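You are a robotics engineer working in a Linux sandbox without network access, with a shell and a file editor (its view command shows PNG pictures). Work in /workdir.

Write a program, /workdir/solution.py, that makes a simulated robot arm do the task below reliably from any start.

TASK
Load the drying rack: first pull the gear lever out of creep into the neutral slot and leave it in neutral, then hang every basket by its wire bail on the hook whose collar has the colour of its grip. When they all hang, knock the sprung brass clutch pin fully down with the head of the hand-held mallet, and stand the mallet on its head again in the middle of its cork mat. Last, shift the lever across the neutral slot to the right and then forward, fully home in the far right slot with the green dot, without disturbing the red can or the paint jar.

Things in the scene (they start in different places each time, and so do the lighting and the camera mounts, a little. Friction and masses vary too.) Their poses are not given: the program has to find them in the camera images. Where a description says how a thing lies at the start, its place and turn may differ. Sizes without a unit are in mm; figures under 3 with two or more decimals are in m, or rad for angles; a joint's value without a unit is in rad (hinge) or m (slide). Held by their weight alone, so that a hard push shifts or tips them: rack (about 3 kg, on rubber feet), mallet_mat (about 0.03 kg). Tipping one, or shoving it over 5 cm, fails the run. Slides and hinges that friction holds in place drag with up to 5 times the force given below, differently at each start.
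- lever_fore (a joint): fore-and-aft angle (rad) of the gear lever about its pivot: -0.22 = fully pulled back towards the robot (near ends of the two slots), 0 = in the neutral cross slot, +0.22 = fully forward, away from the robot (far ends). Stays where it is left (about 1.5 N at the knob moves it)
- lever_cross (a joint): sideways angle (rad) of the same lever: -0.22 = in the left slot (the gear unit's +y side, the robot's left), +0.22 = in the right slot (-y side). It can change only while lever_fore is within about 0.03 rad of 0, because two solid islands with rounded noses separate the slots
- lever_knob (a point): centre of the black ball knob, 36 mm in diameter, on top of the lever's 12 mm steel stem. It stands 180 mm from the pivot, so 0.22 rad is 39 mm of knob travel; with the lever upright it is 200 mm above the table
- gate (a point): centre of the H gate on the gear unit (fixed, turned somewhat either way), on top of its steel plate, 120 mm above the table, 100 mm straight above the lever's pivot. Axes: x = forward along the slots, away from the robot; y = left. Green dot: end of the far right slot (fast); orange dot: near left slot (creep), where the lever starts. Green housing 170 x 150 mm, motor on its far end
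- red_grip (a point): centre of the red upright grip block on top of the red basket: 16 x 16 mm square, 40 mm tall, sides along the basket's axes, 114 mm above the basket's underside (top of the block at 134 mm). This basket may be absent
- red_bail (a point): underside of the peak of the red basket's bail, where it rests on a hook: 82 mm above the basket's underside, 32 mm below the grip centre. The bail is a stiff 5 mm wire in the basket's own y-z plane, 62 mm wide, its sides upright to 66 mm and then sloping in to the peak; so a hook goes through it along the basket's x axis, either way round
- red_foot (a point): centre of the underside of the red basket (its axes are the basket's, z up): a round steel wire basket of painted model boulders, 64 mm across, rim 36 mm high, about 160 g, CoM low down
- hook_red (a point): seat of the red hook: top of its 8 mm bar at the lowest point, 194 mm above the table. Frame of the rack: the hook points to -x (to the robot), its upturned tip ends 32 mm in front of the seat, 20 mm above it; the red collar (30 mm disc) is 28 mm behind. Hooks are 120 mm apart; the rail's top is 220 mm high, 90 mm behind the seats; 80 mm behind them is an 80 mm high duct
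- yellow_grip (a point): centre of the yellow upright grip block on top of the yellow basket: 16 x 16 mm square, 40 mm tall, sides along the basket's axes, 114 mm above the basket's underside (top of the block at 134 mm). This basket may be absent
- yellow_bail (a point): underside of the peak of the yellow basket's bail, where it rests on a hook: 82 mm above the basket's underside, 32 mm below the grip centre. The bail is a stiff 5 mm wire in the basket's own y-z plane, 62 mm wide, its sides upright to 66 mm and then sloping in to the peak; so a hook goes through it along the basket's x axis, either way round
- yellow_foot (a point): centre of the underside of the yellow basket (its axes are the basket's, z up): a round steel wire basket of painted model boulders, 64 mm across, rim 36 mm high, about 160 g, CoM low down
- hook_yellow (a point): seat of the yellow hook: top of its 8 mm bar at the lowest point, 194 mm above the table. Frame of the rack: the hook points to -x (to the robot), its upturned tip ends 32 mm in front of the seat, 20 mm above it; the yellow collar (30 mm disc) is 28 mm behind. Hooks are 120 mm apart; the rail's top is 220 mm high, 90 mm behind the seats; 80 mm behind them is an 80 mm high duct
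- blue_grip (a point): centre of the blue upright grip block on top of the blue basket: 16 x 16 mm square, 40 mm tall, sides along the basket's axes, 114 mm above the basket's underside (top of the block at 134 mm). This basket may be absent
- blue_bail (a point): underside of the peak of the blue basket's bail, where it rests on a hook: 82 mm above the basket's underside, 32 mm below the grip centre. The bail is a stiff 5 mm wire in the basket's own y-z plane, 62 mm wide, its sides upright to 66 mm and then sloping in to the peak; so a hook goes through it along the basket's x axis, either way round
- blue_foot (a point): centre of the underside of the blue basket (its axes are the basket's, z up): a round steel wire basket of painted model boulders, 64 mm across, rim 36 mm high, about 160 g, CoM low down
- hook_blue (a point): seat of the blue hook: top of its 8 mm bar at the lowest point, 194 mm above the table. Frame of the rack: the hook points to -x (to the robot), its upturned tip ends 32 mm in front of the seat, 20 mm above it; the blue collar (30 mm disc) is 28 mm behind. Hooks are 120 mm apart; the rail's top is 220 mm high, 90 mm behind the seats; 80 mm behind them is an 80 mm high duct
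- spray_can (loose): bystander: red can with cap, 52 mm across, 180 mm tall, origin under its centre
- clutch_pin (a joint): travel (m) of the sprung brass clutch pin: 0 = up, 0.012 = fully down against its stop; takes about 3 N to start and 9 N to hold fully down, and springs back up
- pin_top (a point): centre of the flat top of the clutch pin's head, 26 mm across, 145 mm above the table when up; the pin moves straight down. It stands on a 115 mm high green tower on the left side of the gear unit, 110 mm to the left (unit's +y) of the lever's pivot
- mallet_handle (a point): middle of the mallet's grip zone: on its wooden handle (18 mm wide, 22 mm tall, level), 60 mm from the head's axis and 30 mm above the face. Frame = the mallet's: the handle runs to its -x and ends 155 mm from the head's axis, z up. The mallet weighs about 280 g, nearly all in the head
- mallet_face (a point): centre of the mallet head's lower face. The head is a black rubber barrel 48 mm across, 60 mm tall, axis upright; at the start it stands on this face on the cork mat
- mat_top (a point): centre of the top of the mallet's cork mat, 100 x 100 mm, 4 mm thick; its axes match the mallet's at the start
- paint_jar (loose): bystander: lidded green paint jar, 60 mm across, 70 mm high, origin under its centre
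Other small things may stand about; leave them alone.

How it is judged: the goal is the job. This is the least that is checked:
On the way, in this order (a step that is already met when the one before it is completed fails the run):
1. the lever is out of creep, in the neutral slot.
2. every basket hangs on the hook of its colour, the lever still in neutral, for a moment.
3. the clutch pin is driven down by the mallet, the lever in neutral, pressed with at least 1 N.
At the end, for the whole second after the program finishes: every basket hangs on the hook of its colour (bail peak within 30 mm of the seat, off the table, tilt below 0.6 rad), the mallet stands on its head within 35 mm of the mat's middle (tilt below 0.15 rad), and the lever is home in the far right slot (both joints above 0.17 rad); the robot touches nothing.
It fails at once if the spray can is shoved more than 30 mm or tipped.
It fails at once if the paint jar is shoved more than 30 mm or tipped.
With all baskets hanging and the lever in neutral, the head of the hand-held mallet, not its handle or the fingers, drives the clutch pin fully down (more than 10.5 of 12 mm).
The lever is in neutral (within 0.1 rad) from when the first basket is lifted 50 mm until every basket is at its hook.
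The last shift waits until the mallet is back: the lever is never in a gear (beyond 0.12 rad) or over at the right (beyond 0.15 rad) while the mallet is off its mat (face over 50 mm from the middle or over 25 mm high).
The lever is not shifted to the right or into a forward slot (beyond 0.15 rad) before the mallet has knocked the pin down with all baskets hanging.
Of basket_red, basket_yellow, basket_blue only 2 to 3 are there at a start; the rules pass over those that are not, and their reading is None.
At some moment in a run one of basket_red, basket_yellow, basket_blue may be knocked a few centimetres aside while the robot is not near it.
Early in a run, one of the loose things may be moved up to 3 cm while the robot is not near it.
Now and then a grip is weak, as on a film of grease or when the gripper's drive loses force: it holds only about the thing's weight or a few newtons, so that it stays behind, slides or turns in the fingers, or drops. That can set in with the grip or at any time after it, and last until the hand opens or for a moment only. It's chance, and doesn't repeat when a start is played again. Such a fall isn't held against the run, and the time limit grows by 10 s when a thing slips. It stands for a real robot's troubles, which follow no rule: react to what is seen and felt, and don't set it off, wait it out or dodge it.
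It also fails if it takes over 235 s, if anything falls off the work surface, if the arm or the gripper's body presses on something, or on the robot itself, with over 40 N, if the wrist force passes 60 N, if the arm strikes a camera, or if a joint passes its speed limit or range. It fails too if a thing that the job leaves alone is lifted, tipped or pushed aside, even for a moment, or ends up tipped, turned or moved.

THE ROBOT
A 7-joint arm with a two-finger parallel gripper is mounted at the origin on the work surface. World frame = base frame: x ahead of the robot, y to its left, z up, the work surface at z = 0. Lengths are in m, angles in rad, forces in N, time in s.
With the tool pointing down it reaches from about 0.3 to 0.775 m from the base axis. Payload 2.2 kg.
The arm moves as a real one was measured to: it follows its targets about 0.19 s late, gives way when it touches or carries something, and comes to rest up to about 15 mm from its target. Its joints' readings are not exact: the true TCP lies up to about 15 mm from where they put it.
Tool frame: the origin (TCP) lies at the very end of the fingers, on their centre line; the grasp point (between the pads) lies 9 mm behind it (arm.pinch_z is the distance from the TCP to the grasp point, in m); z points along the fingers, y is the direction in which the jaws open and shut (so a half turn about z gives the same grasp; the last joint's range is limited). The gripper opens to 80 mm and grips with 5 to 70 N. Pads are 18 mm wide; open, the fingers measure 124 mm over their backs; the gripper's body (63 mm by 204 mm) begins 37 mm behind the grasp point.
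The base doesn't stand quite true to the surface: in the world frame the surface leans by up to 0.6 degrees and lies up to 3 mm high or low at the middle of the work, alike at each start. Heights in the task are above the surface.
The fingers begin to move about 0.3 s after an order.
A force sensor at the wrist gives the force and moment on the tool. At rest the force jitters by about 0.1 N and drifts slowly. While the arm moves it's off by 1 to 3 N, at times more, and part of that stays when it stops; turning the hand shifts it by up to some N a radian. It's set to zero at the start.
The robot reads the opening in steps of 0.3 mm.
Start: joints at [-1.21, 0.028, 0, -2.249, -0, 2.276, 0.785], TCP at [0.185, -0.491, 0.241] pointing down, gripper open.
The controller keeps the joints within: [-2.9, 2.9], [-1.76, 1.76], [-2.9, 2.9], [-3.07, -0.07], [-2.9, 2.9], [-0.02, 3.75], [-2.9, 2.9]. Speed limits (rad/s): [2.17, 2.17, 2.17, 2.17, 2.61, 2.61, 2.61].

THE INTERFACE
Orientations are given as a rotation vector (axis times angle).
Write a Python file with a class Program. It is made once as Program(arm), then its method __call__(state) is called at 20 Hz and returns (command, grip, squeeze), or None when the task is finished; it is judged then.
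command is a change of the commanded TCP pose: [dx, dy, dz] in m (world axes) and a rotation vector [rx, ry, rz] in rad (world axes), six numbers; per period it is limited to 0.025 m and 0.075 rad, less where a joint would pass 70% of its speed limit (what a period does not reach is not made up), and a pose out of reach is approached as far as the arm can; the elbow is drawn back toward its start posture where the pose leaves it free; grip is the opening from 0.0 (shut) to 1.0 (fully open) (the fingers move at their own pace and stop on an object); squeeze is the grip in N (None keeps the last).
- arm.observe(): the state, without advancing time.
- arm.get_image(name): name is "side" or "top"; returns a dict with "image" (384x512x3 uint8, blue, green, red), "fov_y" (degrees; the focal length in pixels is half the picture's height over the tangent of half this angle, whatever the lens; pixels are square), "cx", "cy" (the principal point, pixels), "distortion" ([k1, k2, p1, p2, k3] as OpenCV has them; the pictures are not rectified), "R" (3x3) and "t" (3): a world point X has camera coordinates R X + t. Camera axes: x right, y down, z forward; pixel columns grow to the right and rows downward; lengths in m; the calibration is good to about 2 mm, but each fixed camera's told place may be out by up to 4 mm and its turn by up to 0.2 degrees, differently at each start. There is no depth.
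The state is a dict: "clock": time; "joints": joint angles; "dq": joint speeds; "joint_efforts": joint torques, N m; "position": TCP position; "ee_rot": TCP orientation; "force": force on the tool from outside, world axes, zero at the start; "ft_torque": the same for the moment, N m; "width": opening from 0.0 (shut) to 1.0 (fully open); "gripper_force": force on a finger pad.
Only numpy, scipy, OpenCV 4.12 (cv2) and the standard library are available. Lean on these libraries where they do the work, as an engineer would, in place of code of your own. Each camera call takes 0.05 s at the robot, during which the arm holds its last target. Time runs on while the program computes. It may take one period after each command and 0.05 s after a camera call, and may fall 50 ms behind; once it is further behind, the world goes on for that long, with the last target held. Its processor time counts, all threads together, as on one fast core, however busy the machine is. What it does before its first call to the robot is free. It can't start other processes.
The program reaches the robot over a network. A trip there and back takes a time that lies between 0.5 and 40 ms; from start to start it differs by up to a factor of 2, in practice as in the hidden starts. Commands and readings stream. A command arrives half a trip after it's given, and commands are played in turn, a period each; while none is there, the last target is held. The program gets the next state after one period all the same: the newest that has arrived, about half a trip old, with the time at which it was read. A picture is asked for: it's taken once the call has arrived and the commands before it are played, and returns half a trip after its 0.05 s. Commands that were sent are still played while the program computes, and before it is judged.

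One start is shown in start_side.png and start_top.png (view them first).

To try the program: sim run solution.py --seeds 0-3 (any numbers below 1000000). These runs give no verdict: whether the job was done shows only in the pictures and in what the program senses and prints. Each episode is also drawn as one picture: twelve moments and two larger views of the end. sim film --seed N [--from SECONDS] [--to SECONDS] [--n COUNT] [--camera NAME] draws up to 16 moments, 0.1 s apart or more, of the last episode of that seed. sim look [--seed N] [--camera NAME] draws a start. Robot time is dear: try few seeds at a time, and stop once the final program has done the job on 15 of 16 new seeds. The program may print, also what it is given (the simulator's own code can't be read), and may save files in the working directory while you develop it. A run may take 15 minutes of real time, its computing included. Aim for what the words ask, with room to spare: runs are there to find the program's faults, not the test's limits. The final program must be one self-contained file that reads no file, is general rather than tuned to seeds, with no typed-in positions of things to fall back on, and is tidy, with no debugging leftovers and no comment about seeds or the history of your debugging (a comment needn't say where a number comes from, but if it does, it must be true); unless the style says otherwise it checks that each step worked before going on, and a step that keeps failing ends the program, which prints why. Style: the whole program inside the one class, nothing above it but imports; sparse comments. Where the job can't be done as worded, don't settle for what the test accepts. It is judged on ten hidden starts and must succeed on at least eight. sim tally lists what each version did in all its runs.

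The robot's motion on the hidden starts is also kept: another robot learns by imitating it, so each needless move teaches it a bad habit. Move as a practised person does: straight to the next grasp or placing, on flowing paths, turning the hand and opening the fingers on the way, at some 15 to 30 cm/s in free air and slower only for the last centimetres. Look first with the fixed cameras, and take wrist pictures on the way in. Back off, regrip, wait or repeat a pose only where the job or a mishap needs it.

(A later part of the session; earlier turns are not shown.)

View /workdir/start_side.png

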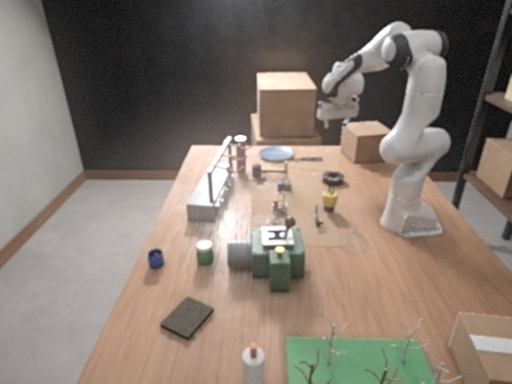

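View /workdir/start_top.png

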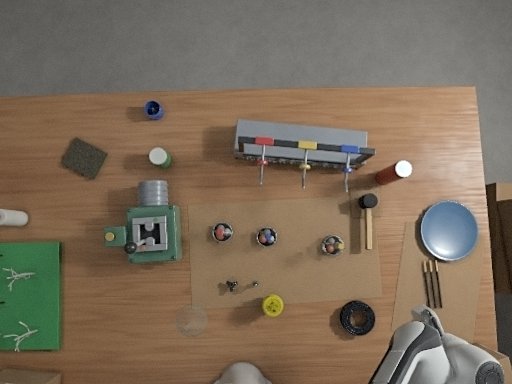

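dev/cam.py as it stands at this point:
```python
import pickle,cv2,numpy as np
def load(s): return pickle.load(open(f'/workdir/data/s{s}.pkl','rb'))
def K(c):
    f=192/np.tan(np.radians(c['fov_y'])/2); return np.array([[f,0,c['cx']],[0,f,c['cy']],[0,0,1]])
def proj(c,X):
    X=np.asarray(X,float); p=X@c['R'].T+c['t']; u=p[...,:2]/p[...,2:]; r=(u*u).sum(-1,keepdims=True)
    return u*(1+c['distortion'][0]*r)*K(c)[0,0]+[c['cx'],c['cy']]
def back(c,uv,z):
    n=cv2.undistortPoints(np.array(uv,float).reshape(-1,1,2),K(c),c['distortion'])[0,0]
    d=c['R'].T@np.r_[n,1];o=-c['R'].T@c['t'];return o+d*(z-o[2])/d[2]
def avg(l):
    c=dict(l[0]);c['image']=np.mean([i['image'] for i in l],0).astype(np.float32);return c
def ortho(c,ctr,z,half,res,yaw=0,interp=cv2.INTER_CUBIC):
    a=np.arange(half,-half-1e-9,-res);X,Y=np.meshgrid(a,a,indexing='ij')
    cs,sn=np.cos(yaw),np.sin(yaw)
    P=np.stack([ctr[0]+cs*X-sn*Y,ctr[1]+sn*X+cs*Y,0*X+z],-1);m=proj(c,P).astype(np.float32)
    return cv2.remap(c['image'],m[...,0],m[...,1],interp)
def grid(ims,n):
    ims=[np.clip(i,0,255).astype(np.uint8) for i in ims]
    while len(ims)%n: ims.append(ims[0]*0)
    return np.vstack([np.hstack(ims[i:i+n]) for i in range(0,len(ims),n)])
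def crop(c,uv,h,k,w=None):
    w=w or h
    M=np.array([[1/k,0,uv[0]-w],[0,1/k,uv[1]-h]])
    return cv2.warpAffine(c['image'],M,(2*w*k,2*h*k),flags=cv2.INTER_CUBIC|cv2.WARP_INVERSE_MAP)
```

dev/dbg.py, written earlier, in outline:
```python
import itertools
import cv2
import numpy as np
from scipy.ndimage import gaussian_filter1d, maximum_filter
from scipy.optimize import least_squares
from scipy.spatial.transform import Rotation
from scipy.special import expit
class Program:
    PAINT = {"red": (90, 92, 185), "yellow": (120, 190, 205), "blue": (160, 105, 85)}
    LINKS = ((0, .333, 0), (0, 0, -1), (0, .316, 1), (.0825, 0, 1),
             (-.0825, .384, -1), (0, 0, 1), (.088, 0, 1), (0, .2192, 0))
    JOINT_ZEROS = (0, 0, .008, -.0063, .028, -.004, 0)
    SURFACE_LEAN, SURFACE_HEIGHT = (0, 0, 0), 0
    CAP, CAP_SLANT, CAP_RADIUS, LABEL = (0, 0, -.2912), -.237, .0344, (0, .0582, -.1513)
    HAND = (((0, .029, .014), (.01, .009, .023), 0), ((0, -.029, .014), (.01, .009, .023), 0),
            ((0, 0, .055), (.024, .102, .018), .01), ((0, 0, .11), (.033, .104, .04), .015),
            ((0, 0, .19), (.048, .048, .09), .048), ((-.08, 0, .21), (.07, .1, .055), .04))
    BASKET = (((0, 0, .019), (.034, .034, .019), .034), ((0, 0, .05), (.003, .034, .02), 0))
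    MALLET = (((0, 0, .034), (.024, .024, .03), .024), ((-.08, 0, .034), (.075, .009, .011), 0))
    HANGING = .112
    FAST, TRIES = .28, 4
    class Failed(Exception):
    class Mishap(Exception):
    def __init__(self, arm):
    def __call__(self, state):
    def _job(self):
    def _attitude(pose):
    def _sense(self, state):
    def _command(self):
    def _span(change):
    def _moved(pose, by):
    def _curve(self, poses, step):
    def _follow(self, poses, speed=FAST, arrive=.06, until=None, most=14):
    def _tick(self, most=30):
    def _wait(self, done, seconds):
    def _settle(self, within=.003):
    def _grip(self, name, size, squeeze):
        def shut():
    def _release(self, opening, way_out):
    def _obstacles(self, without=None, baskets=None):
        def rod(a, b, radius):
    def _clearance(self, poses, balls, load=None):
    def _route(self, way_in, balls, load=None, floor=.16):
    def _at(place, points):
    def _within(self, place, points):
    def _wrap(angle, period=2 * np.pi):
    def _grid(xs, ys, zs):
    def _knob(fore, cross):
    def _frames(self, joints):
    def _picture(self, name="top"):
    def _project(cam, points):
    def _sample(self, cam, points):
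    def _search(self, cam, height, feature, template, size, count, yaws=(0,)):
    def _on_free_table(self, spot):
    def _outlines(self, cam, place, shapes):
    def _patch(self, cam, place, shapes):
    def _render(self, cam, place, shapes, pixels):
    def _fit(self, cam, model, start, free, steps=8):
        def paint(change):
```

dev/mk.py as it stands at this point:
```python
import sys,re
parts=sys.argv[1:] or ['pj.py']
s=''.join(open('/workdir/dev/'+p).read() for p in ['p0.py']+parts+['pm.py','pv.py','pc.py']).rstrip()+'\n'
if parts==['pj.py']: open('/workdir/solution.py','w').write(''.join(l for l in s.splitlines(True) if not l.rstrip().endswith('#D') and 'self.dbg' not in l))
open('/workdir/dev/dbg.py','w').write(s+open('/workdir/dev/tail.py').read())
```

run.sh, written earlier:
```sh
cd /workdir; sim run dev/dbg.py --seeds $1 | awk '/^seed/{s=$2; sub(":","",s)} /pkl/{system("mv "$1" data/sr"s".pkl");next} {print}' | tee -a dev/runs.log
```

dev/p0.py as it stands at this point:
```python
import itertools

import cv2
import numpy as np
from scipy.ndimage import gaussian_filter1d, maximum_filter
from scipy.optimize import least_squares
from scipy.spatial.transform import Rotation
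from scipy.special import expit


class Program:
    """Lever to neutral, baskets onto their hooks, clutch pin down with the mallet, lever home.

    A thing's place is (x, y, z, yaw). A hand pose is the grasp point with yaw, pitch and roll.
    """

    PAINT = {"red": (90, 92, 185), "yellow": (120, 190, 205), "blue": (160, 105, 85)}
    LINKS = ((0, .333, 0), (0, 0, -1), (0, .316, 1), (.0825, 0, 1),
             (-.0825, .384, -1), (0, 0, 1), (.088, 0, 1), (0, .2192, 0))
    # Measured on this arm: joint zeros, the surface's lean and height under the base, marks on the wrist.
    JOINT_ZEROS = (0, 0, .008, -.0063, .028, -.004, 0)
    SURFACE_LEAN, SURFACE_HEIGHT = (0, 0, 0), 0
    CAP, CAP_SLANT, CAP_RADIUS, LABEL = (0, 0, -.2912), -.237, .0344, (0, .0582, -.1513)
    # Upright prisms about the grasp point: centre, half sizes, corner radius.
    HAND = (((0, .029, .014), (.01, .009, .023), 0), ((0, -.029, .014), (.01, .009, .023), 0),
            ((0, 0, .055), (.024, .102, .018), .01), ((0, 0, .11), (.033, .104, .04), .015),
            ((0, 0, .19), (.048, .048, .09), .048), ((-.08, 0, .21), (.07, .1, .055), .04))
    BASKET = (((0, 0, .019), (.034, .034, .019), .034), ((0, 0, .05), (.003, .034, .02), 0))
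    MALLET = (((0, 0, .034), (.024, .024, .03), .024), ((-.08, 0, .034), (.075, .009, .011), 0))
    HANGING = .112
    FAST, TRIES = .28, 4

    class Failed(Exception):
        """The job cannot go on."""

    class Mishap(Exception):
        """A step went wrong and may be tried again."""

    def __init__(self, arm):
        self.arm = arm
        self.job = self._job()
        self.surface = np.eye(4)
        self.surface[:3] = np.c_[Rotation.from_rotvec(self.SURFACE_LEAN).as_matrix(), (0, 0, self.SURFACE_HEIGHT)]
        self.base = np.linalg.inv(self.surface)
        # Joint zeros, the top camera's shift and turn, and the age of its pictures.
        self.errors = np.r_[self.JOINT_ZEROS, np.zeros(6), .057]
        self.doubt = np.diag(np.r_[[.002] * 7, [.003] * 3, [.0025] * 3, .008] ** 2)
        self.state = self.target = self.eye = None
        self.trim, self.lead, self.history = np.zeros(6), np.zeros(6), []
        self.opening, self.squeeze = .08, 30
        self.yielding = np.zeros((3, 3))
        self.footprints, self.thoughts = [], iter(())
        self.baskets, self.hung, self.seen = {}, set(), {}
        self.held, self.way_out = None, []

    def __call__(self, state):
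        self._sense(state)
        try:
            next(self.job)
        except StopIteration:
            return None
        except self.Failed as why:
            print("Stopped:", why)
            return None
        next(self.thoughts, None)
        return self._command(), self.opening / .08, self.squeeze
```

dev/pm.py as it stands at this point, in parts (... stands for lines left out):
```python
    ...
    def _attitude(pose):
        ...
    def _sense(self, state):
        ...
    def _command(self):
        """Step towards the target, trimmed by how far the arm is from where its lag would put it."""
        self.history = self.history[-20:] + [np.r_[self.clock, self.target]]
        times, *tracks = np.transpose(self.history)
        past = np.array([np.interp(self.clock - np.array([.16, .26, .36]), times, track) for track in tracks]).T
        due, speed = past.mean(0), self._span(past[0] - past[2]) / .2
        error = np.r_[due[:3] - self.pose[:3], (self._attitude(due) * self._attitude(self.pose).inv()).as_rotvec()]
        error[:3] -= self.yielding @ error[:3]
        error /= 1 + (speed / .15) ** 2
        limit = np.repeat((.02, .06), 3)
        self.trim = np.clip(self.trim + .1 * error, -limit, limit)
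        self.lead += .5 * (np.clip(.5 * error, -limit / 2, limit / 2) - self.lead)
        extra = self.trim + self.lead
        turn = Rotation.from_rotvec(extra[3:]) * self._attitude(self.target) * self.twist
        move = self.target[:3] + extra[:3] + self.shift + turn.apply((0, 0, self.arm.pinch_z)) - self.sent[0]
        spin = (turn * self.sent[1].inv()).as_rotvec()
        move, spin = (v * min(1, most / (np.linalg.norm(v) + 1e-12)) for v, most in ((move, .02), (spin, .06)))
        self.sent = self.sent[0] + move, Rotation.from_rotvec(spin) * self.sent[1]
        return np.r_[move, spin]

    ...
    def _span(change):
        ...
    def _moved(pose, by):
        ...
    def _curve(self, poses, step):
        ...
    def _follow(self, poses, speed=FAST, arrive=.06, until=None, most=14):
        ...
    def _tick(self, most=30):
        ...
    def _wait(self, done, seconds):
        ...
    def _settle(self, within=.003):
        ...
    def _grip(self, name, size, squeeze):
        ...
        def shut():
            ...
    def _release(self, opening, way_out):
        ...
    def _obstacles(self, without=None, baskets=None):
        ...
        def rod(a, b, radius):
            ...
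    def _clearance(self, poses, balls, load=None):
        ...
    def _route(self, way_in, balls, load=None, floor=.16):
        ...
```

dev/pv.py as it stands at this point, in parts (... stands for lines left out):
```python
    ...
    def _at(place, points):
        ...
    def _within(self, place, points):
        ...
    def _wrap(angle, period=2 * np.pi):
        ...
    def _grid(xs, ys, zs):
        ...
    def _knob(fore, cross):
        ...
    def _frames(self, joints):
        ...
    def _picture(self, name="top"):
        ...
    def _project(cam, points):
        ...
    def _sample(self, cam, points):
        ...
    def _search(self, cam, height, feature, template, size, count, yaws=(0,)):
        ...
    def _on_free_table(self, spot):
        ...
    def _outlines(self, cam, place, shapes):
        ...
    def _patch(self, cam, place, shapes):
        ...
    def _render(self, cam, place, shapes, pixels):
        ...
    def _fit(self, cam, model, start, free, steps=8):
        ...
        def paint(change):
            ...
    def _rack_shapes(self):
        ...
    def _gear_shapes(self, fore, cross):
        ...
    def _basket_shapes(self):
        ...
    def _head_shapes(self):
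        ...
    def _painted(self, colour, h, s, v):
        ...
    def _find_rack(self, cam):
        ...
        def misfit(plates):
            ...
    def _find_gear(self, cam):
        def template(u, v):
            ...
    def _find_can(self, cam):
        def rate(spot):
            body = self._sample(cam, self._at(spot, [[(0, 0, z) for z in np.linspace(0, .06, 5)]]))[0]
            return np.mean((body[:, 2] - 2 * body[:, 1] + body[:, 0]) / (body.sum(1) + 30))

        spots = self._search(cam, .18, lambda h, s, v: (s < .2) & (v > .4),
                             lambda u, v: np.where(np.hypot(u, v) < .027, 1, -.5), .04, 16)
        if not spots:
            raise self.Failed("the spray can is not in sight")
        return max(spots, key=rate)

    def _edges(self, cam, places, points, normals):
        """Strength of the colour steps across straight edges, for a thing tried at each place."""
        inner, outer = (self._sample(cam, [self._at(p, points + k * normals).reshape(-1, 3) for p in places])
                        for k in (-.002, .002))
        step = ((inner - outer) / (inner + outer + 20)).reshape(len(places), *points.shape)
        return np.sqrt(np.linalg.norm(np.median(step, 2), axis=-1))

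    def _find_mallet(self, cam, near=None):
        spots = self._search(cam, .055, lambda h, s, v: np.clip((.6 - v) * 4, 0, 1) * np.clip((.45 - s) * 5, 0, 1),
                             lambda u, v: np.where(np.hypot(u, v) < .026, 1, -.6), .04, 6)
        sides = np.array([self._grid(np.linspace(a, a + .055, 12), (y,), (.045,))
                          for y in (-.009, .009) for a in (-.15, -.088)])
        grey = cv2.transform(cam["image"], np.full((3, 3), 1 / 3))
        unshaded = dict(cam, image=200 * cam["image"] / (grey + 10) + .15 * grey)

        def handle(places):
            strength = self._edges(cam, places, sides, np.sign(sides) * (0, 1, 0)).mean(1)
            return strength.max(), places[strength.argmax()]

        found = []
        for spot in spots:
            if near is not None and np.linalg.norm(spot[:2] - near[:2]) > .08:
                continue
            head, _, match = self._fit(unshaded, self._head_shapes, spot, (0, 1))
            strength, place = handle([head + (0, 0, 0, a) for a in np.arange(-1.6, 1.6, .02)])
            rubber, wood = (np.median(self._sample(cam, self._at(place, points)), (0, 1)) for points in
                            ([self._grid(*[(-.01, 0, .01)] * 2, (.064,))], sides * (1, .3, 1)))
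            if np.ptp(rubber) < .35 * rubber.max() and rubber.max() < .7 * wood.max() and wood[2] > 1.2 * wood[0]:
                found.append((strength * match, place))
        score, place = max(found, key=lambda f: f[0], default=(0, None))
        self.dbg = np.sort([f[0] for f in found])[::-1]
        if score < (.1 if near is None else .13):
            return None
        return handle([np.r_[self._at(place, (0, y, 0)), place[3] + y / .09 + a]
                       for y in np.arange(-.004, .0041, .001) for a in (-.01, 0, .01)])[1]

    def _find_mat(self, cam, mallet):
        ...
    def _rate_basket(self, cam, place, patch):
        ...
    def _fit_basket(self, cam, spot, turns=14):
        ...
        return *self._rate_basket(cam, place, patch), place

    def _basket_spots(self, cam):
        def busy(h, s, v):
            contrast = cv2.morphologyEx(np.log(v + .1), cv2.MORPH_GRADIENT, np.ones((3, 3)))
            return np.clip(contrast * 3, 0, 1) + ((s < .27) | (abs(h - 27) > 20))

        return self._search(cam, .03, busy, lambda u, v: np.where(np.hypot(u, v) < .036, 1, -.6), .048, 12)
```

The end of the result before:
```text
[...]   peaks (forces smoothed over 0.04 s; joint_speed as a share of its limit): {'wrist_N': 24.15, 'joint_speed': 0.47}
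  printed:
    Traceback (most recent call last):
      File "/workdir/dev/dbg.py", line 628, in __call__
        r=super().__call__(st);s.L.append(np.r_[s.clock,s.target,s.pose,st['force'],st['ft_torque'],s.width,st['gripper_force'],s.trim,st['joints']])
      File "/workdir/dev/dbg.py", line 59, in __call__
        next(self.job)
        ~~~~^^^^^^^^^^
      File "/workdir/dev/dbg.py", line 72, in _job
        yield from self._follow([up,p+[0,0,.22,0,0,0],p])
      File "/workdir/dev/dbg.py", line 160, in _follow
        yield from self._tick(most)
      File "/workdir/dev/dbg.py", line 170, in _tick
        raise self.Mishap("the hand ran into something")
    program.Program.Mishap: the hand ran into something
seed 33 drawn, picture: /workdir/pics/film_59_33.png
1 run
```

```bash
cd /workdir/dev; export OMP_NUM_THREADS=1; cat > t5.py <<'E'
from cam import *
from dbg import Program
class A:
    def get_image(s,n): return s.d[n][0]
P=Program(A());S=pickle.load(open('scenes.pkl','rb'))
o=[]
for s in(9,14,12,26):
    P.arm.d=load(s);c=P._picture();P.footprints=[(S[s]['rack'],(.135,0),(.085,.2)),(S[s]['gear'],(.04,0),(.14,.085))]
    for x in P._basket_spots(c):
        b=P._fit_basket(c,x)
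        if .5<b[0]<.65: print(s,b,P._within(S[s]['rack'],b[2][:3]))
P.__dict__.update(S[33]);B=P._obstacles()
for x in np.arange(.66,.35,-.04): print(round(x,2),' '.join('%5.2f'%y if P._clearance([[x,y,0,0,0,0]],B)[0]>.025 else '  -  ' for y in np.arange(-.4,.6,.04)))
E
python3 t5.py
```

```text
9 (np.float64(0.6149945629638062), 'blue', array([ 0.45, -0.33,  0.  ,  1.74])) [-0.03 -0.21  0.  ]
14 (np.float64(0.5543991290969783), 'blue', array([ 0.45, -0.29,  0.  ,  1.85])) [-0.3  -0.19  0.  ]
12 (np.float64(0.5362814677157111), 'blue', array([ 0.59, -0.3 ,  0.  ,  2.41])) [-0.08 -0.25  0.  ]
26 (np.float64(0.5254117931914836), 'blue', array([ 0.54, -0.32,  0.  ,  1.85])) [-0.16 -0.27  0.  ]
0.66   -     -     -     -     -     -     -     -     -     -     -     -     -     -    0.16  0.20  0.24  0.28  0.32  0.36  0.40  0.44  0.48  0.52  0.56
0.62   -     -     -     -     -     -     -     -     -     -     -     -     -     -     -     -     -     -     -     -    0.40  0.44  0.48  0.52  0.56
0.58   -     -     -     -     -     -     -     -     -     -     -     -     -     -     -     -     -     -     -     -     -    0.44  0.48  0.52  0.56
0.54   -     -     -     -     -     -     -     -     -     -     -     -     -     -     -     -     -     -     -     -     -     -     -    0.52  0.56
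0.5   -     -     -     -     -     -     -     -     -     -     -     -     -     -     -     -     -     -     -     -     -     -     -    0.52  0.56
0.46   -     -     -     -     -     -     -     -     -     -     -     -     -     -     -     -     -     -     -     -     -     -     -     -    0.56
0.42   -     -     -     -     -     -     -     -     -     -     -    0.04   -     -     -     -     -     -     -     -     -     -     -     -    0.56
0.38   -     -     -     -   -0.24 -0.20 -0.16 -0.12 -0.08 -0.04 -0.00  0.04   -     -     -     -     -     -     -     -     -     -     -     -    0.56
```

```bash
cd /workdir/dev; sed -i 's/^PTS=.*/PTS=[(.42,-.45),(.57,-.1),(.34,.36)]/' tail.py;  python3 mk.py pt.py; bash run.sh 12;  sed -i 's/^PTS=.*/PTS=[(.38,-.2),(.67,.2),(.6,.44)]/' tail.py;  python3 mk.py pt.py; bash run.sh 33
```

```text
seed 12: ran (20.8 s)
  peaks (forces smoothed over 0.04 s; joint_speed as a share of its limit): {'wrist_N': 9.66, 'joint_speed': 0.33}
  printed:
    3.92 err [-1.35  1.47 -1.92] [ 1.17 -1.38 -0.26] [ 2.28 -3.09  0.86] [ 1.9 -3.5  0.8] [ 1.61 -3.67  0.71] [ 1.52 -3.07  0.22]
    5.67 touch [ 418.49 -448.11    5.85]
    10.52 err [-4.87  1.65 -2.05] [ 0.31  0.64 -0.39] [ 2.8  -0.13  1.14] [ 2.63 -0.63  0.98] [ 2.37 -1.02  0.62] [ 2.11 -1.11  0.15]
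    12.37 touch [567.79 -99.58   4.18]
    17.67 err [-3.07 -1.03 -2.42] [-0.06  2.   -2.5 ] [ 1.85  3.17 -1.72] [ 2.34  2.6  -1.96] [ 2.61  2.23 -2.11] [ 2.36  2.51 -2.17]
    19.47 touch [337.2  357.37   4.53]
seed 12 drawn, picture: /workdir/pics/film_60_12.png
1 run
seed 33: ran (20.7 s)
  peaks (forces smoothed over 0.04 s; joint_speed as a share of its limit): {'wrist_N': 11.5, 'joint_speed': 0.44}
  printed:
    4.17 err [-3.1   3.51 -1.89] [ 1.05  1.42 -3.54] [ 2.86 -0.31 -2.66] [ 2.56 -0.94 -2.7 ] [ 2.36 -1.27 -2.74] [ 2.33 -1.31 -2.75]
    6.02 touch [ 377.88 -198.64    4.78]
    11.27 err [-0.12 -1.21 -2.23] [3.12 0.29 0.33] [4.42 0.82 1.05] [4.52 0.4  0.89] [4.31 0.27 0.59] [ 3.65  0.54 -0.37]
    13.07 touch [667.14 199.16   3.82]
    17.42 err [-2.28 -2.3  -1.17] [0.47 0.35 2.06] [1.69 1.64 3.86] [1.57 1.3  2.81] [1.56 0.67 0.84] [ 1.75  0.42 -0.3 ]
    19.37 touch [598.92 438.87   4.26]
seed 33 drawn, picture: /workdir/pics/film_61_33.png
1 run
```

```bash
cd /workdir/dev; export OMP_NUM_THREADS=1; sed -i 's/SURFACE_HEIGHT = (0, 0, 0), 0/SURFACE_HEIGHT = (-.0013, .003, 0), .006/' p0.py; sed -i '/^PTS/d' tail.py; sed -i 's/\[.16, .26, .36\]/[.2, .3, .4]/' pm.py
cat > pj.py <<'E'
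    # The job

    def _job(self):
        self._survey()
        tries = collections.Counter()
        while step := self._next_step():
            title, action = step
            tries[title] += 1
            self.log("STEP", title)  #D
            try:
                if tries[title] > self.TRIES:
                    raise self.Failed(f"{title} failed {self.TRIES} times")
                yield from action
            except self.Mishap as why:
                print(f"{title}: {why}")
                yield from self._recover()
        print("Done.")

    def _next_step(self):
        left = [colour for colour in self.baskets if colour not in self.hung]
        if (left or not self.knocked) and abs(self.lever[0]) > .07:
            return "shifting to neutral", self._to_neutral()
        if left:
            self.knocked = False
            colour = self._next_basket(left)
            return f"hanging the {colour} basket", self._hang(colour)
        if not self.knocked or not self._mallet_is_home():
            return "using the mallet", self._use_mallet()
        if min(self.lever) < .18:
            return "shifting into gear", self._into_gear()
        return None

    def _recover(self):
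        """Let go, get out of the picture and see where everything is."""
        try:
            self.target, self.trim, self.history = self.pose.copy(), np.zeros(6), []
            if self.held and self.width > .008:
                yield from self._put_back()
            fingers = self._attitude(self.target).apply((0, 0, .04))
            name = self.held
            yield from self._release(max(.05, self.width + .01), [self._moved(self.target, fingers)])
            yield from self._stand_aside(name)
        except self.Mishap as why:
            print("backing off:", why)
            self.target, self.held = self.pose.copy(), None

    def _stand_aside(self, without=None):
        aside = np.r_[self._at(self.gear, (-.06, .06, .28)), 0, 0, 0]
        things = [*self.baskets.values(), self.mallet]
        since = self.clock
        yield from self._follow(self._route([aside], self._obstacles(without)), most=35,
                                until=lambda: self.clock > since + 1 and all(self._in_view(p, .12) for p in things))
        self._look()
        self._digest()

    def _put_back(self):
        grasp, load = self.origin
        retreat = self._at((0, 0, 0, self.rack[3]), (-.07, 0, 0))
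        self.way_out = [self._moved(self.target, retreat if self.held in self.baskets else (0, 0, .03))]
        way_in = [self._moved(grasp, (0, 0, z)) for z in (.05, .03)]
        yield from self._follow(self._route(way_in, self._obstacles(self.held), load), most=35)
        yield from self._lower(.04, 3)

    def _lower(self, depth, force, speed=.04):
        """Go down until something bears this much; False if nothing does."""
        rest = self.force[2]

        def borne():
            return self.force[2] - rest > force

        touched = yield from self._follow([self._moved(self.target, (0, 0, -depth))], speed, until=borne, most=30)
        touched = touched or (yield from self._wait(borne, .6))
        if touched:
            self._stop_at_height()
        return touched

    def _stop_at_height(self):
        self.target[2], self.history = self.pose[2], []

    def _fetch(self, name, plan):
        """Go to a thing's grasp, taking a fresh look at it on the way and following it if it has moved."""
        def place():
            return self.mallet if name == "mallet" else self.baskets[name]

        def moved():
            if self.clock - self.looked > .5 and self.clock - self.seen[name] > .9 and self._in_view(place()):
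                if np.linalg.norm((place() - self.pose[:4])[:2]) < .22:
                    self._look(first=name)
            change = place() - aim
            return name in self.lost or np.linalg.norm(change[:3]) > .005 or abs(self._wrap(change[3])) > .2

        for _ in range(self.TRIES):
            if name in self.lost:
                break
            aim = place()
            way_in = plan()
            self.opening = .05
            balls = self._obstacles()
            if not (yield from self._follow(self._route(way_in, balls), until=moved, most=9)):
                self.target = self._moved(self.target, (place() - aim)[:3])
                return
            self.log("replan", name, (place() - aim) * 1e3)  #D
        raise self.Mishap("it is not where it was")

    def _hold(self, place, pose):
        return np.r_[self._within(place, pose[:3]), pose[3] - place[3], pose[4:]]

    def _holding(self, place, hold):
        return np.r_[self._at(place, hold[:3]), place[3] + hold[3], hold[4:]]

    # Lever

    def _take_knob(self, goal):
        ends = self._at(self.gear, [self._knob(*self.lever), self._knob(*goal)])
        balls = self._obstacles("gear")
        turn = min((0, .4, -.4, .8, -.8, 1.2, -1.2), key=lambda a: .01 * abs(a) - min(
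            .025, *self._clearance([(*end, self.gear[3] + a, 0, 0) for end in ends], balls)))
        grasp = np.r_[ends[0], self.gear[3] + turn, 0, 0]
        self.opening = .07

        def glance():
            if self.clock - self.looked > 1 and .15 < np.linalg.norm((grasp - self.pose)[:2]) < .25:
                self._look()

        way_in = [self._moved(grasp, (0, 0, .055)), grasp]
        yield from self._follow(self._route(way_in, balls, floor=.25), until=glance)
        yield from self._grip("knob", .036, 25)
        slack = self._attitude(grasp).apply((self.pose - grasp)[:3], inverse=True) * (1, 0, 1)
        self.knob_slack = self._attitude(grasp).apply(slack)

    def _lever_as_felt(self):
        x, y, z = self._within(self.gear, self.pose[:3] - self.knob_slack)
        return np.arctan2((x, -y), z - .02)

    def _shift(self, *stops):
        poses = [np.r_[self._at(self.gear, self._knob(*stop)) + self.knob_slack, self.target[3:]] for stop in stops]
        yield from self._follow(poses, .09, .04, most=32)

    def _to_neutral(self):
        goal = (0, self.lever[1])
        yield from self._take_knob(goal)
        way = -np.sign(self.lever[0])
        yield from self._shift(goal)
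        yield from self._wait(lambda: way * self._lever_as_felt()[0] > -.015, 2)
        self.lever = self._lever_as_felt()
        self.log("lever", self.lever, self.force)  #D
        yield from self._let_go_of_knob()

    def _into_gear(self):
        yield from self._take_knob((.22, .22))
        if self.lever[0] < .08 or self.lever[1] < 0:
            yield from self._shift((0, self.lever[1]), (0, .04), (0, .225))
            if not (yield from self._wait(lambda: self._lever_as_felt()[1] > .18, 2)):
                raise self.Mishap("the lever does not cross the neutral slot")
            self.log("lever", self._lever_as_felt(), self.force)  #D
        yield from self._shift((.245, .215))
        yield from self._wait(lambda: self._lever_as_felt()[0] > .225, 1)
        self.lever = self._lever_as_felt()
        self.log("lever", self.lever, self.force)  #D
        yield from self._let_go_of_knob()
        back = -.11 * self.target[:3] * (1, 1, 0) / np.hypot(*self.target[:2])
        yield from self._follow(self._route([self._moved(self.way_out[0], back + (0, 0, .02))], self._obstacles()))
        yield from self._settle(.01)
        self._look()
        self._digest()

    def _let_go_of_knob(self):
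        self.target[:3], self.trim[:3], self.history = self.pose[:3], 0, []
        yield from self._release(.06, [self._moved(self.target, (0, 0, .055))])

    # Baskets

    def _on_hook(self, colour, ahead=0, above=0):
        return np.r_[self._at(self.rack, (ahead, self.hooks[colour], self.HANGING + above)), self.rack[3]]

    def _basket_grasp(self, colour, baskets):
        """Cost, pose and hold of the plainest grasp that leaves room at the basket and at its hook."""
        place, balls = baskets[colour], self._obstacles(colour, baskets)
        yaw = self.rack[3] + self._wrap(place[3] - self.rack[3], np.pi)
        side = np.sign(self.rack[3] - yaw) * np.pi / 2
        face, lean, skew = self._grid((0, side), np.arange(0, .91, .15), (0, .15 * np.sign(side))).T
        holds = np.outer(face, np.eye(6)[3]) - np.outer(lean, np.eye(6)[4]) + (0, 0, .118, 0, 0, 0)
        grasps = holds + np.r_[place[:3], yaw, 0, 0] + np.outer(skew * np.cos(2 * face), np.eye(6)[3])
        spots = [self._on_hook(colour, 0, .01), self._on_hook(colour, -.05, .034)]
        gap = np.min([self._clearance(poses, balls) + allowance for poses, allowance in
                      [(grasps, 0)] + [(holds + np.r_[spot, 0, 0], .01) for spot in spots]], 0)
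        cost = 100 * (.02 - gap).clip(0) + 200 * (.008 - gap).clip(0) + lean + .5 * abs(face) + 4 * abs(skew)
        below = any(name != colour and np.linalg.norm((other - spots[0])[:2]) < .06 for name, other in baskets.items())
        best = cost.argmin()
        self.dbg = gap[best] * 1e3, face[best], lean[best], skew[best]
        return cost[best] + 10 * below, grasps[best], holds[best]

    def _next_basket(self, left):
        @functools.cache
        def trouble(colour, done):
            return self._basket_grasp(colour, self.baskets | {c: self._on_hook(c) for c in done})[0]

        def cost(order):
            stops = [self.target, *[p for c in order for p in (self.baskets[c], self._on_hook(c))], self.mallet]
            travel = np.linalg.norm(np.diff([p[:2] for p in stops], axis=0), axis=1).sum()
            return travel + sum(trouble(c, frozenset(order[:i])) for i, c in enumerate(order))

        return min(itertools.permutations(left), key=cost)[0]

    def _hang(self, colour):
        def way_in():
            grasp = self._basket_grasp(colour, self.baskets)[1]
            self.log("grasp", *self.dbg)  #D
            return [self._moved(grasp, self._attitude(grasp).apply((0, 0, .05))), grasp]

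        yield from self._fetch(colour, way_in)
        yield from self._grip(colour, .016, 45)
        square = np.round((self.target[3] - self.baskets[colour][3]) / (np.pi / 2))
        hold = np.r_[0, 0, 0, (square % 2) * np.copysign(np.pi / 2, self.target[3] - self.rack[3]), self.pose[4], 0]
        slack = self._within(np.r_[self.baskets[colour][:3], self.pose[3]], self.pose[:3]) * (1, 0, 1)
        hold[:3] = self._at((0, 0, 0, hold[3]), slack)
        load = self.BASKET, hold
        self.origin, self.way_out = (self.target, load), [self._moved(self.target, (0, 0, .015))]

        def pose(ahead, above):
            return self._holding(self._on_hook(colour, ahead, above), hold)

        entry = [pose(-.085, .034), pose(-.05, .034)]
        route = self._route(entry, self._obstacles(colour), load, floor=.15)
        yield from self._follow(route, arrive=.08)
        yield from self._wait(lambda: np.linalg.norm(self._within(np.r_[self.target[:3], self.rack[3]],
                                                                  self.pose[:3])[1:]) < .004, 1)
        self.log("entry", (self.pose - self.target) * 1e3, self.force, self.width * 1e3)  #D
        yield from self._follow([pose(-.024, .033), pose(0, .02), pose(0, .008)], .06, .04, most=8)
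        self.log("in", (self.pose - self.target) * 1e3, self.force)  #D
        if not (yield from self._lower(.018, 2.2, .03)):
            raise self.Mishap("the hook does not take its weight")
        self.log("seat", (self.pose - pose(0, 0)) * 1e3, self.force)  #D
        self.baskets[colour] = self._on_hook(colour)
        self.hung.add(colour)
        off = self._attitude(self.target).apply((0, 0, .04)) if hold[3] else (pose(-.045, .015) - pose(0, 0))[:3]
        yield from self._release(.045, [self._moved(self.target, off)])

    # Mallet

    def _mallet_is_home(self):
        return "mallet" not in self.lost and np.linalg.norm((self.mallet - self.mat)[:2]) < .022

    def _use_mallet(self):
        def way_in():
            options = [(reach, lean) for reach in (.055, .07, .085) for lean in (0, .2, .4)]
            grasps = [self._holding(self.mallet, np.array([-reach, 0, .033, 0, -lean, 0])) for reach, lean in options]
            gap = self._clearance(grasps, self._obstacles("mallet"))
            grasp = grasps[np.argmin(100 * (.02 - gap).clip(0) + np.dot(options, (30, 1)))]
            self.log("grasp", gap * 1e3)  #D
            return [self._moved(grasp, self._attitude(grasp).apply((-.01, 0, .055))), grasp]

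        yield from self._fetch("mallet", way_in)
        if len(self.hung) < len(self.baskets):
            raise self.Mishap("a basket is off its hook")
        yield from self._grip("mallet", .018, 70)
        hold = self._hold(self.mallet, self.pose) * (1, 0, 1, 0, 1, 0)
        load, balls = (self.MALLET, hold), self._obstacles("mallet")
        home = self._holding(self.mat, hold)
        self.origin, self.way_out = (home, load), [self._moved(self.target, (0, 0, .02))]
        if not self.knocked:
            yield from self._knock(load, balls)
        way_down = [self._moved(home, (0, 0, z)) for z in (.025, .008)]
        yield from self._follow(self._route(way_down, balls, load, floor=min(.19, self.target[2] + .03)))
        if not (yield from self._lower(.02, 3, .03)):
            raise self.Mishap("the mat does not take its weight")
        self.log("mat", (self.pose - home) * 1e3, self.force)  #D
        self.mallet = self.mat.copy()
        yield from self._release(.05, [self._moved(self.target, self._attitude(home).apply((-.01, 0, .055)))])

    def _knock(self, load, balls):
        def pose(turn, above):
            return self._holding(np.r_[self._at(self.gear, (0, .11, .141 + above)), self.mat[3] + turn], load[1])

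        turns = np.arange(-1, 1.01, .1)
        gap = self._clearance([pose(a, -.015) for a in turns], balls)
        turn = turns[np.argmin(100 * (.02 - gap).clip(0) + abs(turns))]
        yield from self._follow(self._route([pose(turn, .04), pose(turn, .006)], balls, load, floor=.19))
        rest = self.force[2]
        self.log("over pin", turn, (self.pose - self.target) * 1e3, self.force)  #D
        stopped = yield from self._lower(.045, 13, .05)
        depth = pose(turn, 0)[2] - self.pose[2]
        self.log("pin", stopped, depth * 1e3, self.force - rest, self.state["ft_torque"])  #D
        self.knocked = bool(stopped and .008 < depth < .026)
        self.way_out = [pose(turn, .04)]

    # Keeping track of the scene

    def _survey(self):
        cam = self._picture()
        self.eye = cam["eye"]
        self.rack, self.hooks = self._find_rack(cam)
        self.gear, self.lever = self._find_gear(cam)
        self.footprints = [(self.rack, (.135, 0), (.085, .2)), (self.gear, (.04, 0), (.14, .085))]
        self.can, self.mallet = self._find_can(cam), self._find_mallet(cam)
        if self.can is None or self.mallet is None:
            raise self.Failed("the spray can or the mallet is not in sight")
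        self.mat = self._find_mat(cam, self.mallet)
        found = sorted((self._fit_basket(cam, spot) for spot in self._basket_spots(cam)), key=lambda f: f[0])
        self.baskets = {colour: place for match, colour, place in found if match > .54}
        if len(self.baskets) < 2:
            raise self.Failed("fewer than two baskets are in sight")
        self.looked, self.seen = self.clock, dict.fromkeys([*self.baskets, "mallet"], self.clock)
        self.log("scene", self.lever, {c: self._within(self.rack, p[:3])[:2] for c, p in self.baskets.items()})  #D

    def _look(self, skip=None, first=None):
        """Take a picture; it is worked through piece by piece while the arm goes on."""
        self._digest()
        cam, state = self._picture(), self.arm.observe()
        places = {**self.baskets, "mallet": self.mallet, "can": self._moved(self.can, (0, 0, .1)),
                  "knob": self._at(self.gear, self._knob(*self.lever) - (0, 0, .05))}
        names = [name for name, place in places.items() if name != skip and self._in_view(place)]
        self.looked, self.thoughts = self.clock, self._study(cam, state, sorted(names, key=lambda n: n != first))

    def _digest(self):
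        collections.deque(self.thoughts, 0)

    def _in_view(self, place, radius=.04):
        parts = ((2, (0, -.15, 0), .08), (4, (0, 0, 0), .11), (5, (0, 0, -.3), .07), (5, (0, .02, -.2), .065),
                 (5, (0, .07, -.1), .05), (5, (0, .07, 0), .06), (5, (0, 0, 0), .06), (8, (0, 0, -.26), .05),
                 (8, (0, 0, -.17), .05), (8, (0, .07, -.11), .045), (8, (0, -.07, -.09), .035), (8, (0, 0, -.06), .04))
        centres = np.array([self.links[link][:3] @ (*at, 1) for link, at, _ in parts]) - self.eye
        sight = place[:3] + (0, 0, .05) - self.eye
        scale = sight[2] / centres[:, 2]
        apart = np.linalg.norm(centres * scale[:, None] - sight, axis=1)
        return bool(np.all(apart - scale * [size for *_, size in parts] > radius))

    def _study(self, cam, state, names):
        self._calibrate(cam, state)
        for name in names:
            yield
            if name == "knob":
                found, _, match = self._fit(cam, self._gear_shapes, np.r_[self.gear, self.lever], (4, 5), 5)
                self.log("see lever", found[4:], match)  #D
                if match > .6:
                    self.lever = found[4:]
            elif name == "can":
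                can = self._find_can(cam)
                if can is not None and np.linalg.norm(can - self.can) < .06:
                    self.can = can
            else:
                found = yield from (self._follow_mallet(cam) if name == "mallet" else self._follow_basket(cam, name))
                self.lost = self.lost - {name} if found else self.lost | {name}
                self.seen[name] = state["clock"]

    def _follow_mallet(self, cam):
        place = self._find_mallet(cam, [self.mallet * (1, 1, 0, 0)])
        if place is None or np.linalg.norm((place - self.mallet)[:2]) > .006:
            yield
            place = self._find_mallet(cam)
            self.log("mallet moved", None if place is None else (place - self.mallet) * 1e3)  #D
        if place is not None:
            self.mallet = place
        return place is not None

    def _follow_basket(self, cam, colour):
        last = self._on_hook(colour) if colour in self.hung else self.baskets[colour]
        match, seen, place = self._fit_basket(cam, last, 2)
        self.log("see", colour, seen, match, (place - last) * 1e3)  #D
        still = seen == colour and np.linalg.norm((place - last)[:2]) < (.015 if colour in self.hung else .004)
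        found = [(match + .05, place)] if still and match > .45 else []
        if not found or match < .6:
            yield
            spots = sorted(self._basket_spots(cam), key=lambda spot: np.linalg.norm((spot - last)[:2]))
            for spot in spots[:1 if found else None]:
                yield
                match, seen, place = self._fit_basket(cam, spot)
                if seen == colour and match > .54:
                    found.append((match, place))
                    self.log("found", colour, match, (place - last) * 1e3)  #D
                    break
        if found:
            self.baskets[colour] = max(found, key=lambda f: f[0])[1]
        if not found or self.baskets[colour][2] == 0:
            self.hung.discard(colour)
        else:
            self.hung.add(colour)
        return bool(found)

E
python3 - <<'E'
s=open('p0.py').read()
s=s.replace("import itertools","import collections\nimport functools\nimport itertools").replace("self.baskets, self.hung, self.seen = {}, set(), {}","self.hung, self.lost, self.knocked = set(), set(), False")
s=s.replace("        self.yielding = np.zeros((3, 3))\n","")
open('p0.py','w').write(s)
s=open('pm.py').read()
s=s.replace("        self.yielding = np.zeros((3, 3))\n","").replace("        error[:3] -= self.yielding @ error[:3]\n","")
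open('pm.py','w').write(s)
s=open('pj.py').read()
s=s.replace("if self.held and self.width > .008:","if self.held not in (None, \"knob\") and self.width > .008:")
open('pj.py','w').write(s)
s=open('pv.py').read()
s=s.replace('''        if not spots:
            raise self.Failed("the spray can is not in sight")
        return max(spots, key=rate)''','''        return max(spots, key=rate, default=None)''')
s=s.replace('''near=None):
        spots = self._search(cam, .055, lambda h, s, v: np.clip((.6 - v) * 4, 0, 1) * np.clip((.45 - s) * 5, 0, 1),
                             lambda u''','''spots=None):
        spots = spots or self._search(
            cam, .055, lambda h, s, v: np.clip((.6 - v) * 4, 0, 1) * np.clip((.45 - s) * 5, 0, 1),
            lambda u''').replace('''            if near is not None and np.linalg.norm(spot[:2] - near[:2]) > .08:
                continue
''','').replace("(.1 if near is None else .13)",".12")
s=s.replace('''        return self._search(cam, .03, busy, lambda u, v: np.where(np.hypot(u, v) < .036, 1, -.6), .048, 12)''','''        spots = self._search(cam, .03, busy, lambda u, v: np.where(np.hypot(u, v) < .036, 1, -.6), .048, 14)
        return [s for s in spots if all(np.linalg.norm((s - p)[:2]) > .04 for p in (self.mallet, self.can))]''')
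open('pv.py','w').write(s)
E
python3 mk.py; time bash run.sh 2
```

```text
seed 2: ran (56.67 s, 0.62 s of it while the program computed)
  peaks (forces smoothed over 0.04 s; joint_speed as a share of its limit): {'wrist_N': 17.57, 'joint_speed': 0.66}
  printed:
    0.00 scene [-0.2 -0.2] {'red': array([-0.26, -0.19]), 'yellow': array([-0.19,  0.07]), 'blue': array([-0.05, -0.11])}
    0.00 STEP shifting to neutral
    0.00 route 1 60 131.89 100.01
    3.42 cal [-0.59 -2.5  -0.   -0.51 -2.14]
    3.54 see red red 0.72 [  0.02   0.54   0.   -24.11]
    3.59 see yellow yellow 0.78 [  0.02   0.38   0.   -13.55]
    3.64 see blue blue 0.82 [ 0.02 -0.07  0.   -0.33]
    3.79 see lever [-0.2 -0.2] 0.68
    4.89 cal [ 0.11  0.16 -0.01   nan   nan]
    5.01 see red red 0.72 [-0.03 -0.04  0.    1.37]
    5.06 see yellow yellow 0.78 [-0.01  0.08  0.    3.36]
    5.11 see blue blue 0.82 [ 0.02 -0.03  0.    0.81]
    5.66 grip knob 34.95 [ 2.74  1.46 -2.8  -4.17  0.74 -2.08] [-0.09 -0.13 -0.79] 25.0
    6.61 lever [-0.01 -0.19] [-3.79  1.64 -1.3 ]
    6.66 cal [ 0.3   0.03 -0.     nan   nan]
    6.78 see red red 0.71 [-0.02  0.02  0.    3.46]
    6.83 see yellow yellow 0.78 [-0.   -0.06  0.    1.02]
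    6.88 see blue blue 0.82 [-0.03 -0.04  0.    1.54]
    7.13 STEP hanging the yellow basket
    7.13 grasp 40.13 0.0 0.0 0.0
    7.13 route 1 60 -0.16 -0.77
    8.43 cal [-0.51 -0.27 -0.     nan   nan]
    8.55 see yellow yellow 0.79 [-0.04  0.03  0.   -0.36]
    8.60 see red red 0.71 [ 0.02  0.01  0.   -1.91]
    8.65 see blue blue 0.83 [-0.   0.   0.   1.4]
    10.05 cal [ 0.05 -0.02 -0.01 -0.05 -0.16]
    10.17 see red red 0.71 [-0.04 -0.01  0.    1.19]
    10.22 see blue blue 0.81 [ 0.04  0.04  0.   -1.6 ]
    10.37 see lever [-0.03 -0.18] 0.73
    10.82 grip yellow 15.59 [-1.24  0.37  0.04  1.23  2.04  1.22] [ 0.05  0.44 -0.14] 44.96
    10.82 route 1 60 10.21 1.45
    12.27 entry [-19.53   3.36   2.45  24.23 -23.44   7.  ] [ 0.73 -0.47 -1.01] 15.59
    13.42 in [-4.51 -0.24  7.28  3.43  3.81 -7.22] [ 0.16  0.12 -1.9 ]
    14.12 seat [ 1.37  0.22  1.6   1.21  5.35 -3.12] [-0.9   0.64  3.24]
    14.17 cal [ 0.12 -0.04  0.   -0.09 -0.02]
    14.29 see red red 0.72 [-0.1  -0.84  0.   22.46]
    14.44 see lever [-0.03 -0.18] 0.77
    14.69 STEP hanging the red basket
    14.69 grasp 40.13 0.0 0.0 0.0
    14.69 route 1 60 9.0 0.16
    15.59 cal [ 0.12 -0.06  0.     nan   nan]
    15.71 see red red 0.68 [  0.11   0.83   0.   -24.59]
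    15.76 see yellow yellow 0.7 [1.25 0.19 0.   4.89]
    15.91 see lever [-0.03 -0.18] 0.73
    17.16 cal [ 0.09  0.21 -0.     nan   nan]
    17.27 see yellow yellow 0.71 [1.19 0.23 0.   4.46]
    17.32 see blue blue 0.82 [-0.08  0.03  0.    0.61]
    17.48 see lever [-0.03 -0.17] 0.71
    17.93 grip red 15.59 [-0.46  1.04  1.1   1.08 -0.82  0.92] [-0.2   0.74  0.8 ] 44.94
    17.93 route 1 60 10.21 -0.34
    20.02 entry [-21.99  -1.24   1.9   12.21 -16.27  13.76] [ 0.08  1.07 -0.98] 15.59
    21.18 in [-4.21 -1.5   7.53 -4.91  3.47  2.33] [ 0.06  0.21 -1.43]
    21.88 seat [ 1.62  0.14  1.36 -2.29  2.97 -4.47] [-0.21  0.72  4.01]
    21.93 cal [ 0.07 -0.14  0.   -0.01 -0.15]
    22.05 see blue blue 0.83 [ 0.03  0.    0.   -1.95]
    22.20 see lever [-0.03 -0.17] 0.77
    22.45 STEP hanging the blue basket
    22.45 grasp 20.95 0.0 0.45 0.0
    22.45 route 3 60 9.0 0.08
    23.30 cal [ 0.62 -0.3  -0.    0.35 -0.29]
    23.42 see blue blue 0.82 [-0.01 -0.02  0.    1.51]
    23.57 see lever [-0.03 -0.17] 0.71
    24.97 cal [-0.18  0.31  0.   -0.05  0.48]
    25.09 see red red 0.65 [ 1.25  0.56  0.   13.13]
    25.14 see yellow yellow 0.7 [1.18 0.18 0.   5.8 ]
    25.29 see lever [-0.03 -0.17] 0.73
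    25.74 grip blue 15.59 [ 0.91  0.88  1.65 10.59 -1.89 -1.76] [-0.4  0.6  1.4] 45.0
    25.74 route 4 60 10.21 0.51
    27.19 entry [-18.55   4.     1.83  14.19 -15.33 -13.14] [-0.16  0.27 -1.22] 15.59
    28.34 in [-5.75  0.91  8.59 -0.25  6.28  4.48] [ 0.2  -0.05 -1.11]
    28.94 seat [ 1.13 -0.02  1.48 -0.2   3.89  1.87] [-0.7   1.38  1.35]
    28.99 cal [ 0.12 -0.03  0.01  0.25 -0.34]
    29.11 see red red 0.65 [ 0.47  0.23  0.   41.98]
    29.26 see lever [-0.03 -0.18] 0.78
    29.51 STEP using the mallet
    29.51 grasp [1000. 1000. 1000. 1000. 1000. 1000. 1000. 1000. 1000.]
    29.51 route 1 60 6.0 -0.68
    32.21 cal [-0.22  0.21  0.01   nan   nan]
    32.33 see red red 0.67 [ 1.13  0.61  0.   31.35]
    32.38 see yellow yellow 0.67 [ 1.09  0.17  0.   17.02]
    32.42 see blue blue 0.79 [ 0.94 -0.28  0.   33.37]
    32.52 see lever [-0.03 -0.18] 0.72
    32.98 grip mallet 17.6 [1.14 0.37 0.94 0.35 1.11 1.38] [-0.85  1.23  2.14] 69.03
    32.98 route 9 60 1.0 -7.35
    38.08 over pin -0.2 [ -1.78  -7.94  10.51 -25.5   12.99 -10.98] [ 1.24 -0.34 -2.38]
    38.92 pin True 13.39 [-3.95 -0.72 13.44] [-1.13  1.37 -0.32]
    38.92 route 7 60 -18.39 -7.26
    using the mallet: the hand ran into something
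    38.98 route 8 60 -18.13 -6.62
    44.88 cal [0.05 0.12 0.01  nan  nan]
    45.00 see red red 0.67 [ 1.14  0.62  0.   29.83]
    45.05 see yellow yellow 0.67 [ 1.07  0.18  0.   18.82]
    45.10 see blue blue 0.78 [ 0.87 -0.29  0.   35.19]
    45.20 see lever [-0.03 -0.17] 0.71
    45.40 route 1 60 51.84 20.37
    47.40 cal [ 0.09  0.08 -0.     nan   nan]
    47.40 see red red 0.68 [ 1.07  0.56  0.   17.85]
    47.40 see yellow yellow 0.67 [ 1.09  0.2   0.   13.35]
    47.40 see blue blue 0.68 [-2.51 -2.46  0.   31.14]
    47.40 mallet moved [ -5.68  -6.37   0.   -31.11]
    47.40 see lever [-0.02 -0.17] 0.71
    47.40 STEP shifting into gear
    47.40 route 1 60 191.86 164.56
    49.00 cal [ 1.1  -0.21  0.     nan   nan]
    49.12 see red red 0.66 [ 1.09  0.53  0.   20.59]
    49.17 see yellow yellow 0.65 [ 1.15  0.2   0.   15.49]
    49.23 see blue blue 0.45 [ 0.59  1.66  0.   -4.86]
    49.48 see lever [-0.03 -0.17] 0.66
    50.52 cal [ 0.08 -0.06  0.     nan   nan]
    50.64 see red red 0.67 [ 1.08  0.57  0.   15.8 ]
    50.69 see yellow yellow 0.66 [ 1.11  0.15  0.   11.76]
    50.74 see blue blue 0.5 [  1.78   3.36   0.   -48.72]
    51.29 grip knob 34.95 [ 1.95  2.39  1.08 -0.46 -4.14  2.  ] [0.05 1.2  2.3 ] 25.0
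    52.49 lever [0.02 0.18] [-1.23  6.42  6.45]
    53.39 lever [0.23 0.22] [-0.97  3.76 12.27]
    53.44 cal [-0.67 -0.05 -0.     nan   nan]
    53.56 see red red 0.67 [ 1.07  0.58  0.   18.37]
    53.61 see yellow yellow 0.65 [ 1.09  0.15  0.   13.13]
    53.66 see blue blue 0.78 [ 2.33 -0.08  0.   -6.26]
    53.91 route 1 36 -1.31 2.45
    55.21 cal [-0.56 -0.41 -0.     nan   nan]
    55.21 see red red 0.66 [ 1.09  0.56  0.   17.42]
    55.21 see yellow yellow 0.66 [ 1.09  0.14  0.   17.01]
    55.21 see blue blue 0.79 [ 1.2  -0.38  0.   14.02]
    55.21 see lever [0.22 0.22] 0.47
    Done.
seed 2 drawn, picture: /workdir/pics/film_62_2.png
1 run

real	0m56.542s
user	0m0.025s
sys	0m0.015s
```

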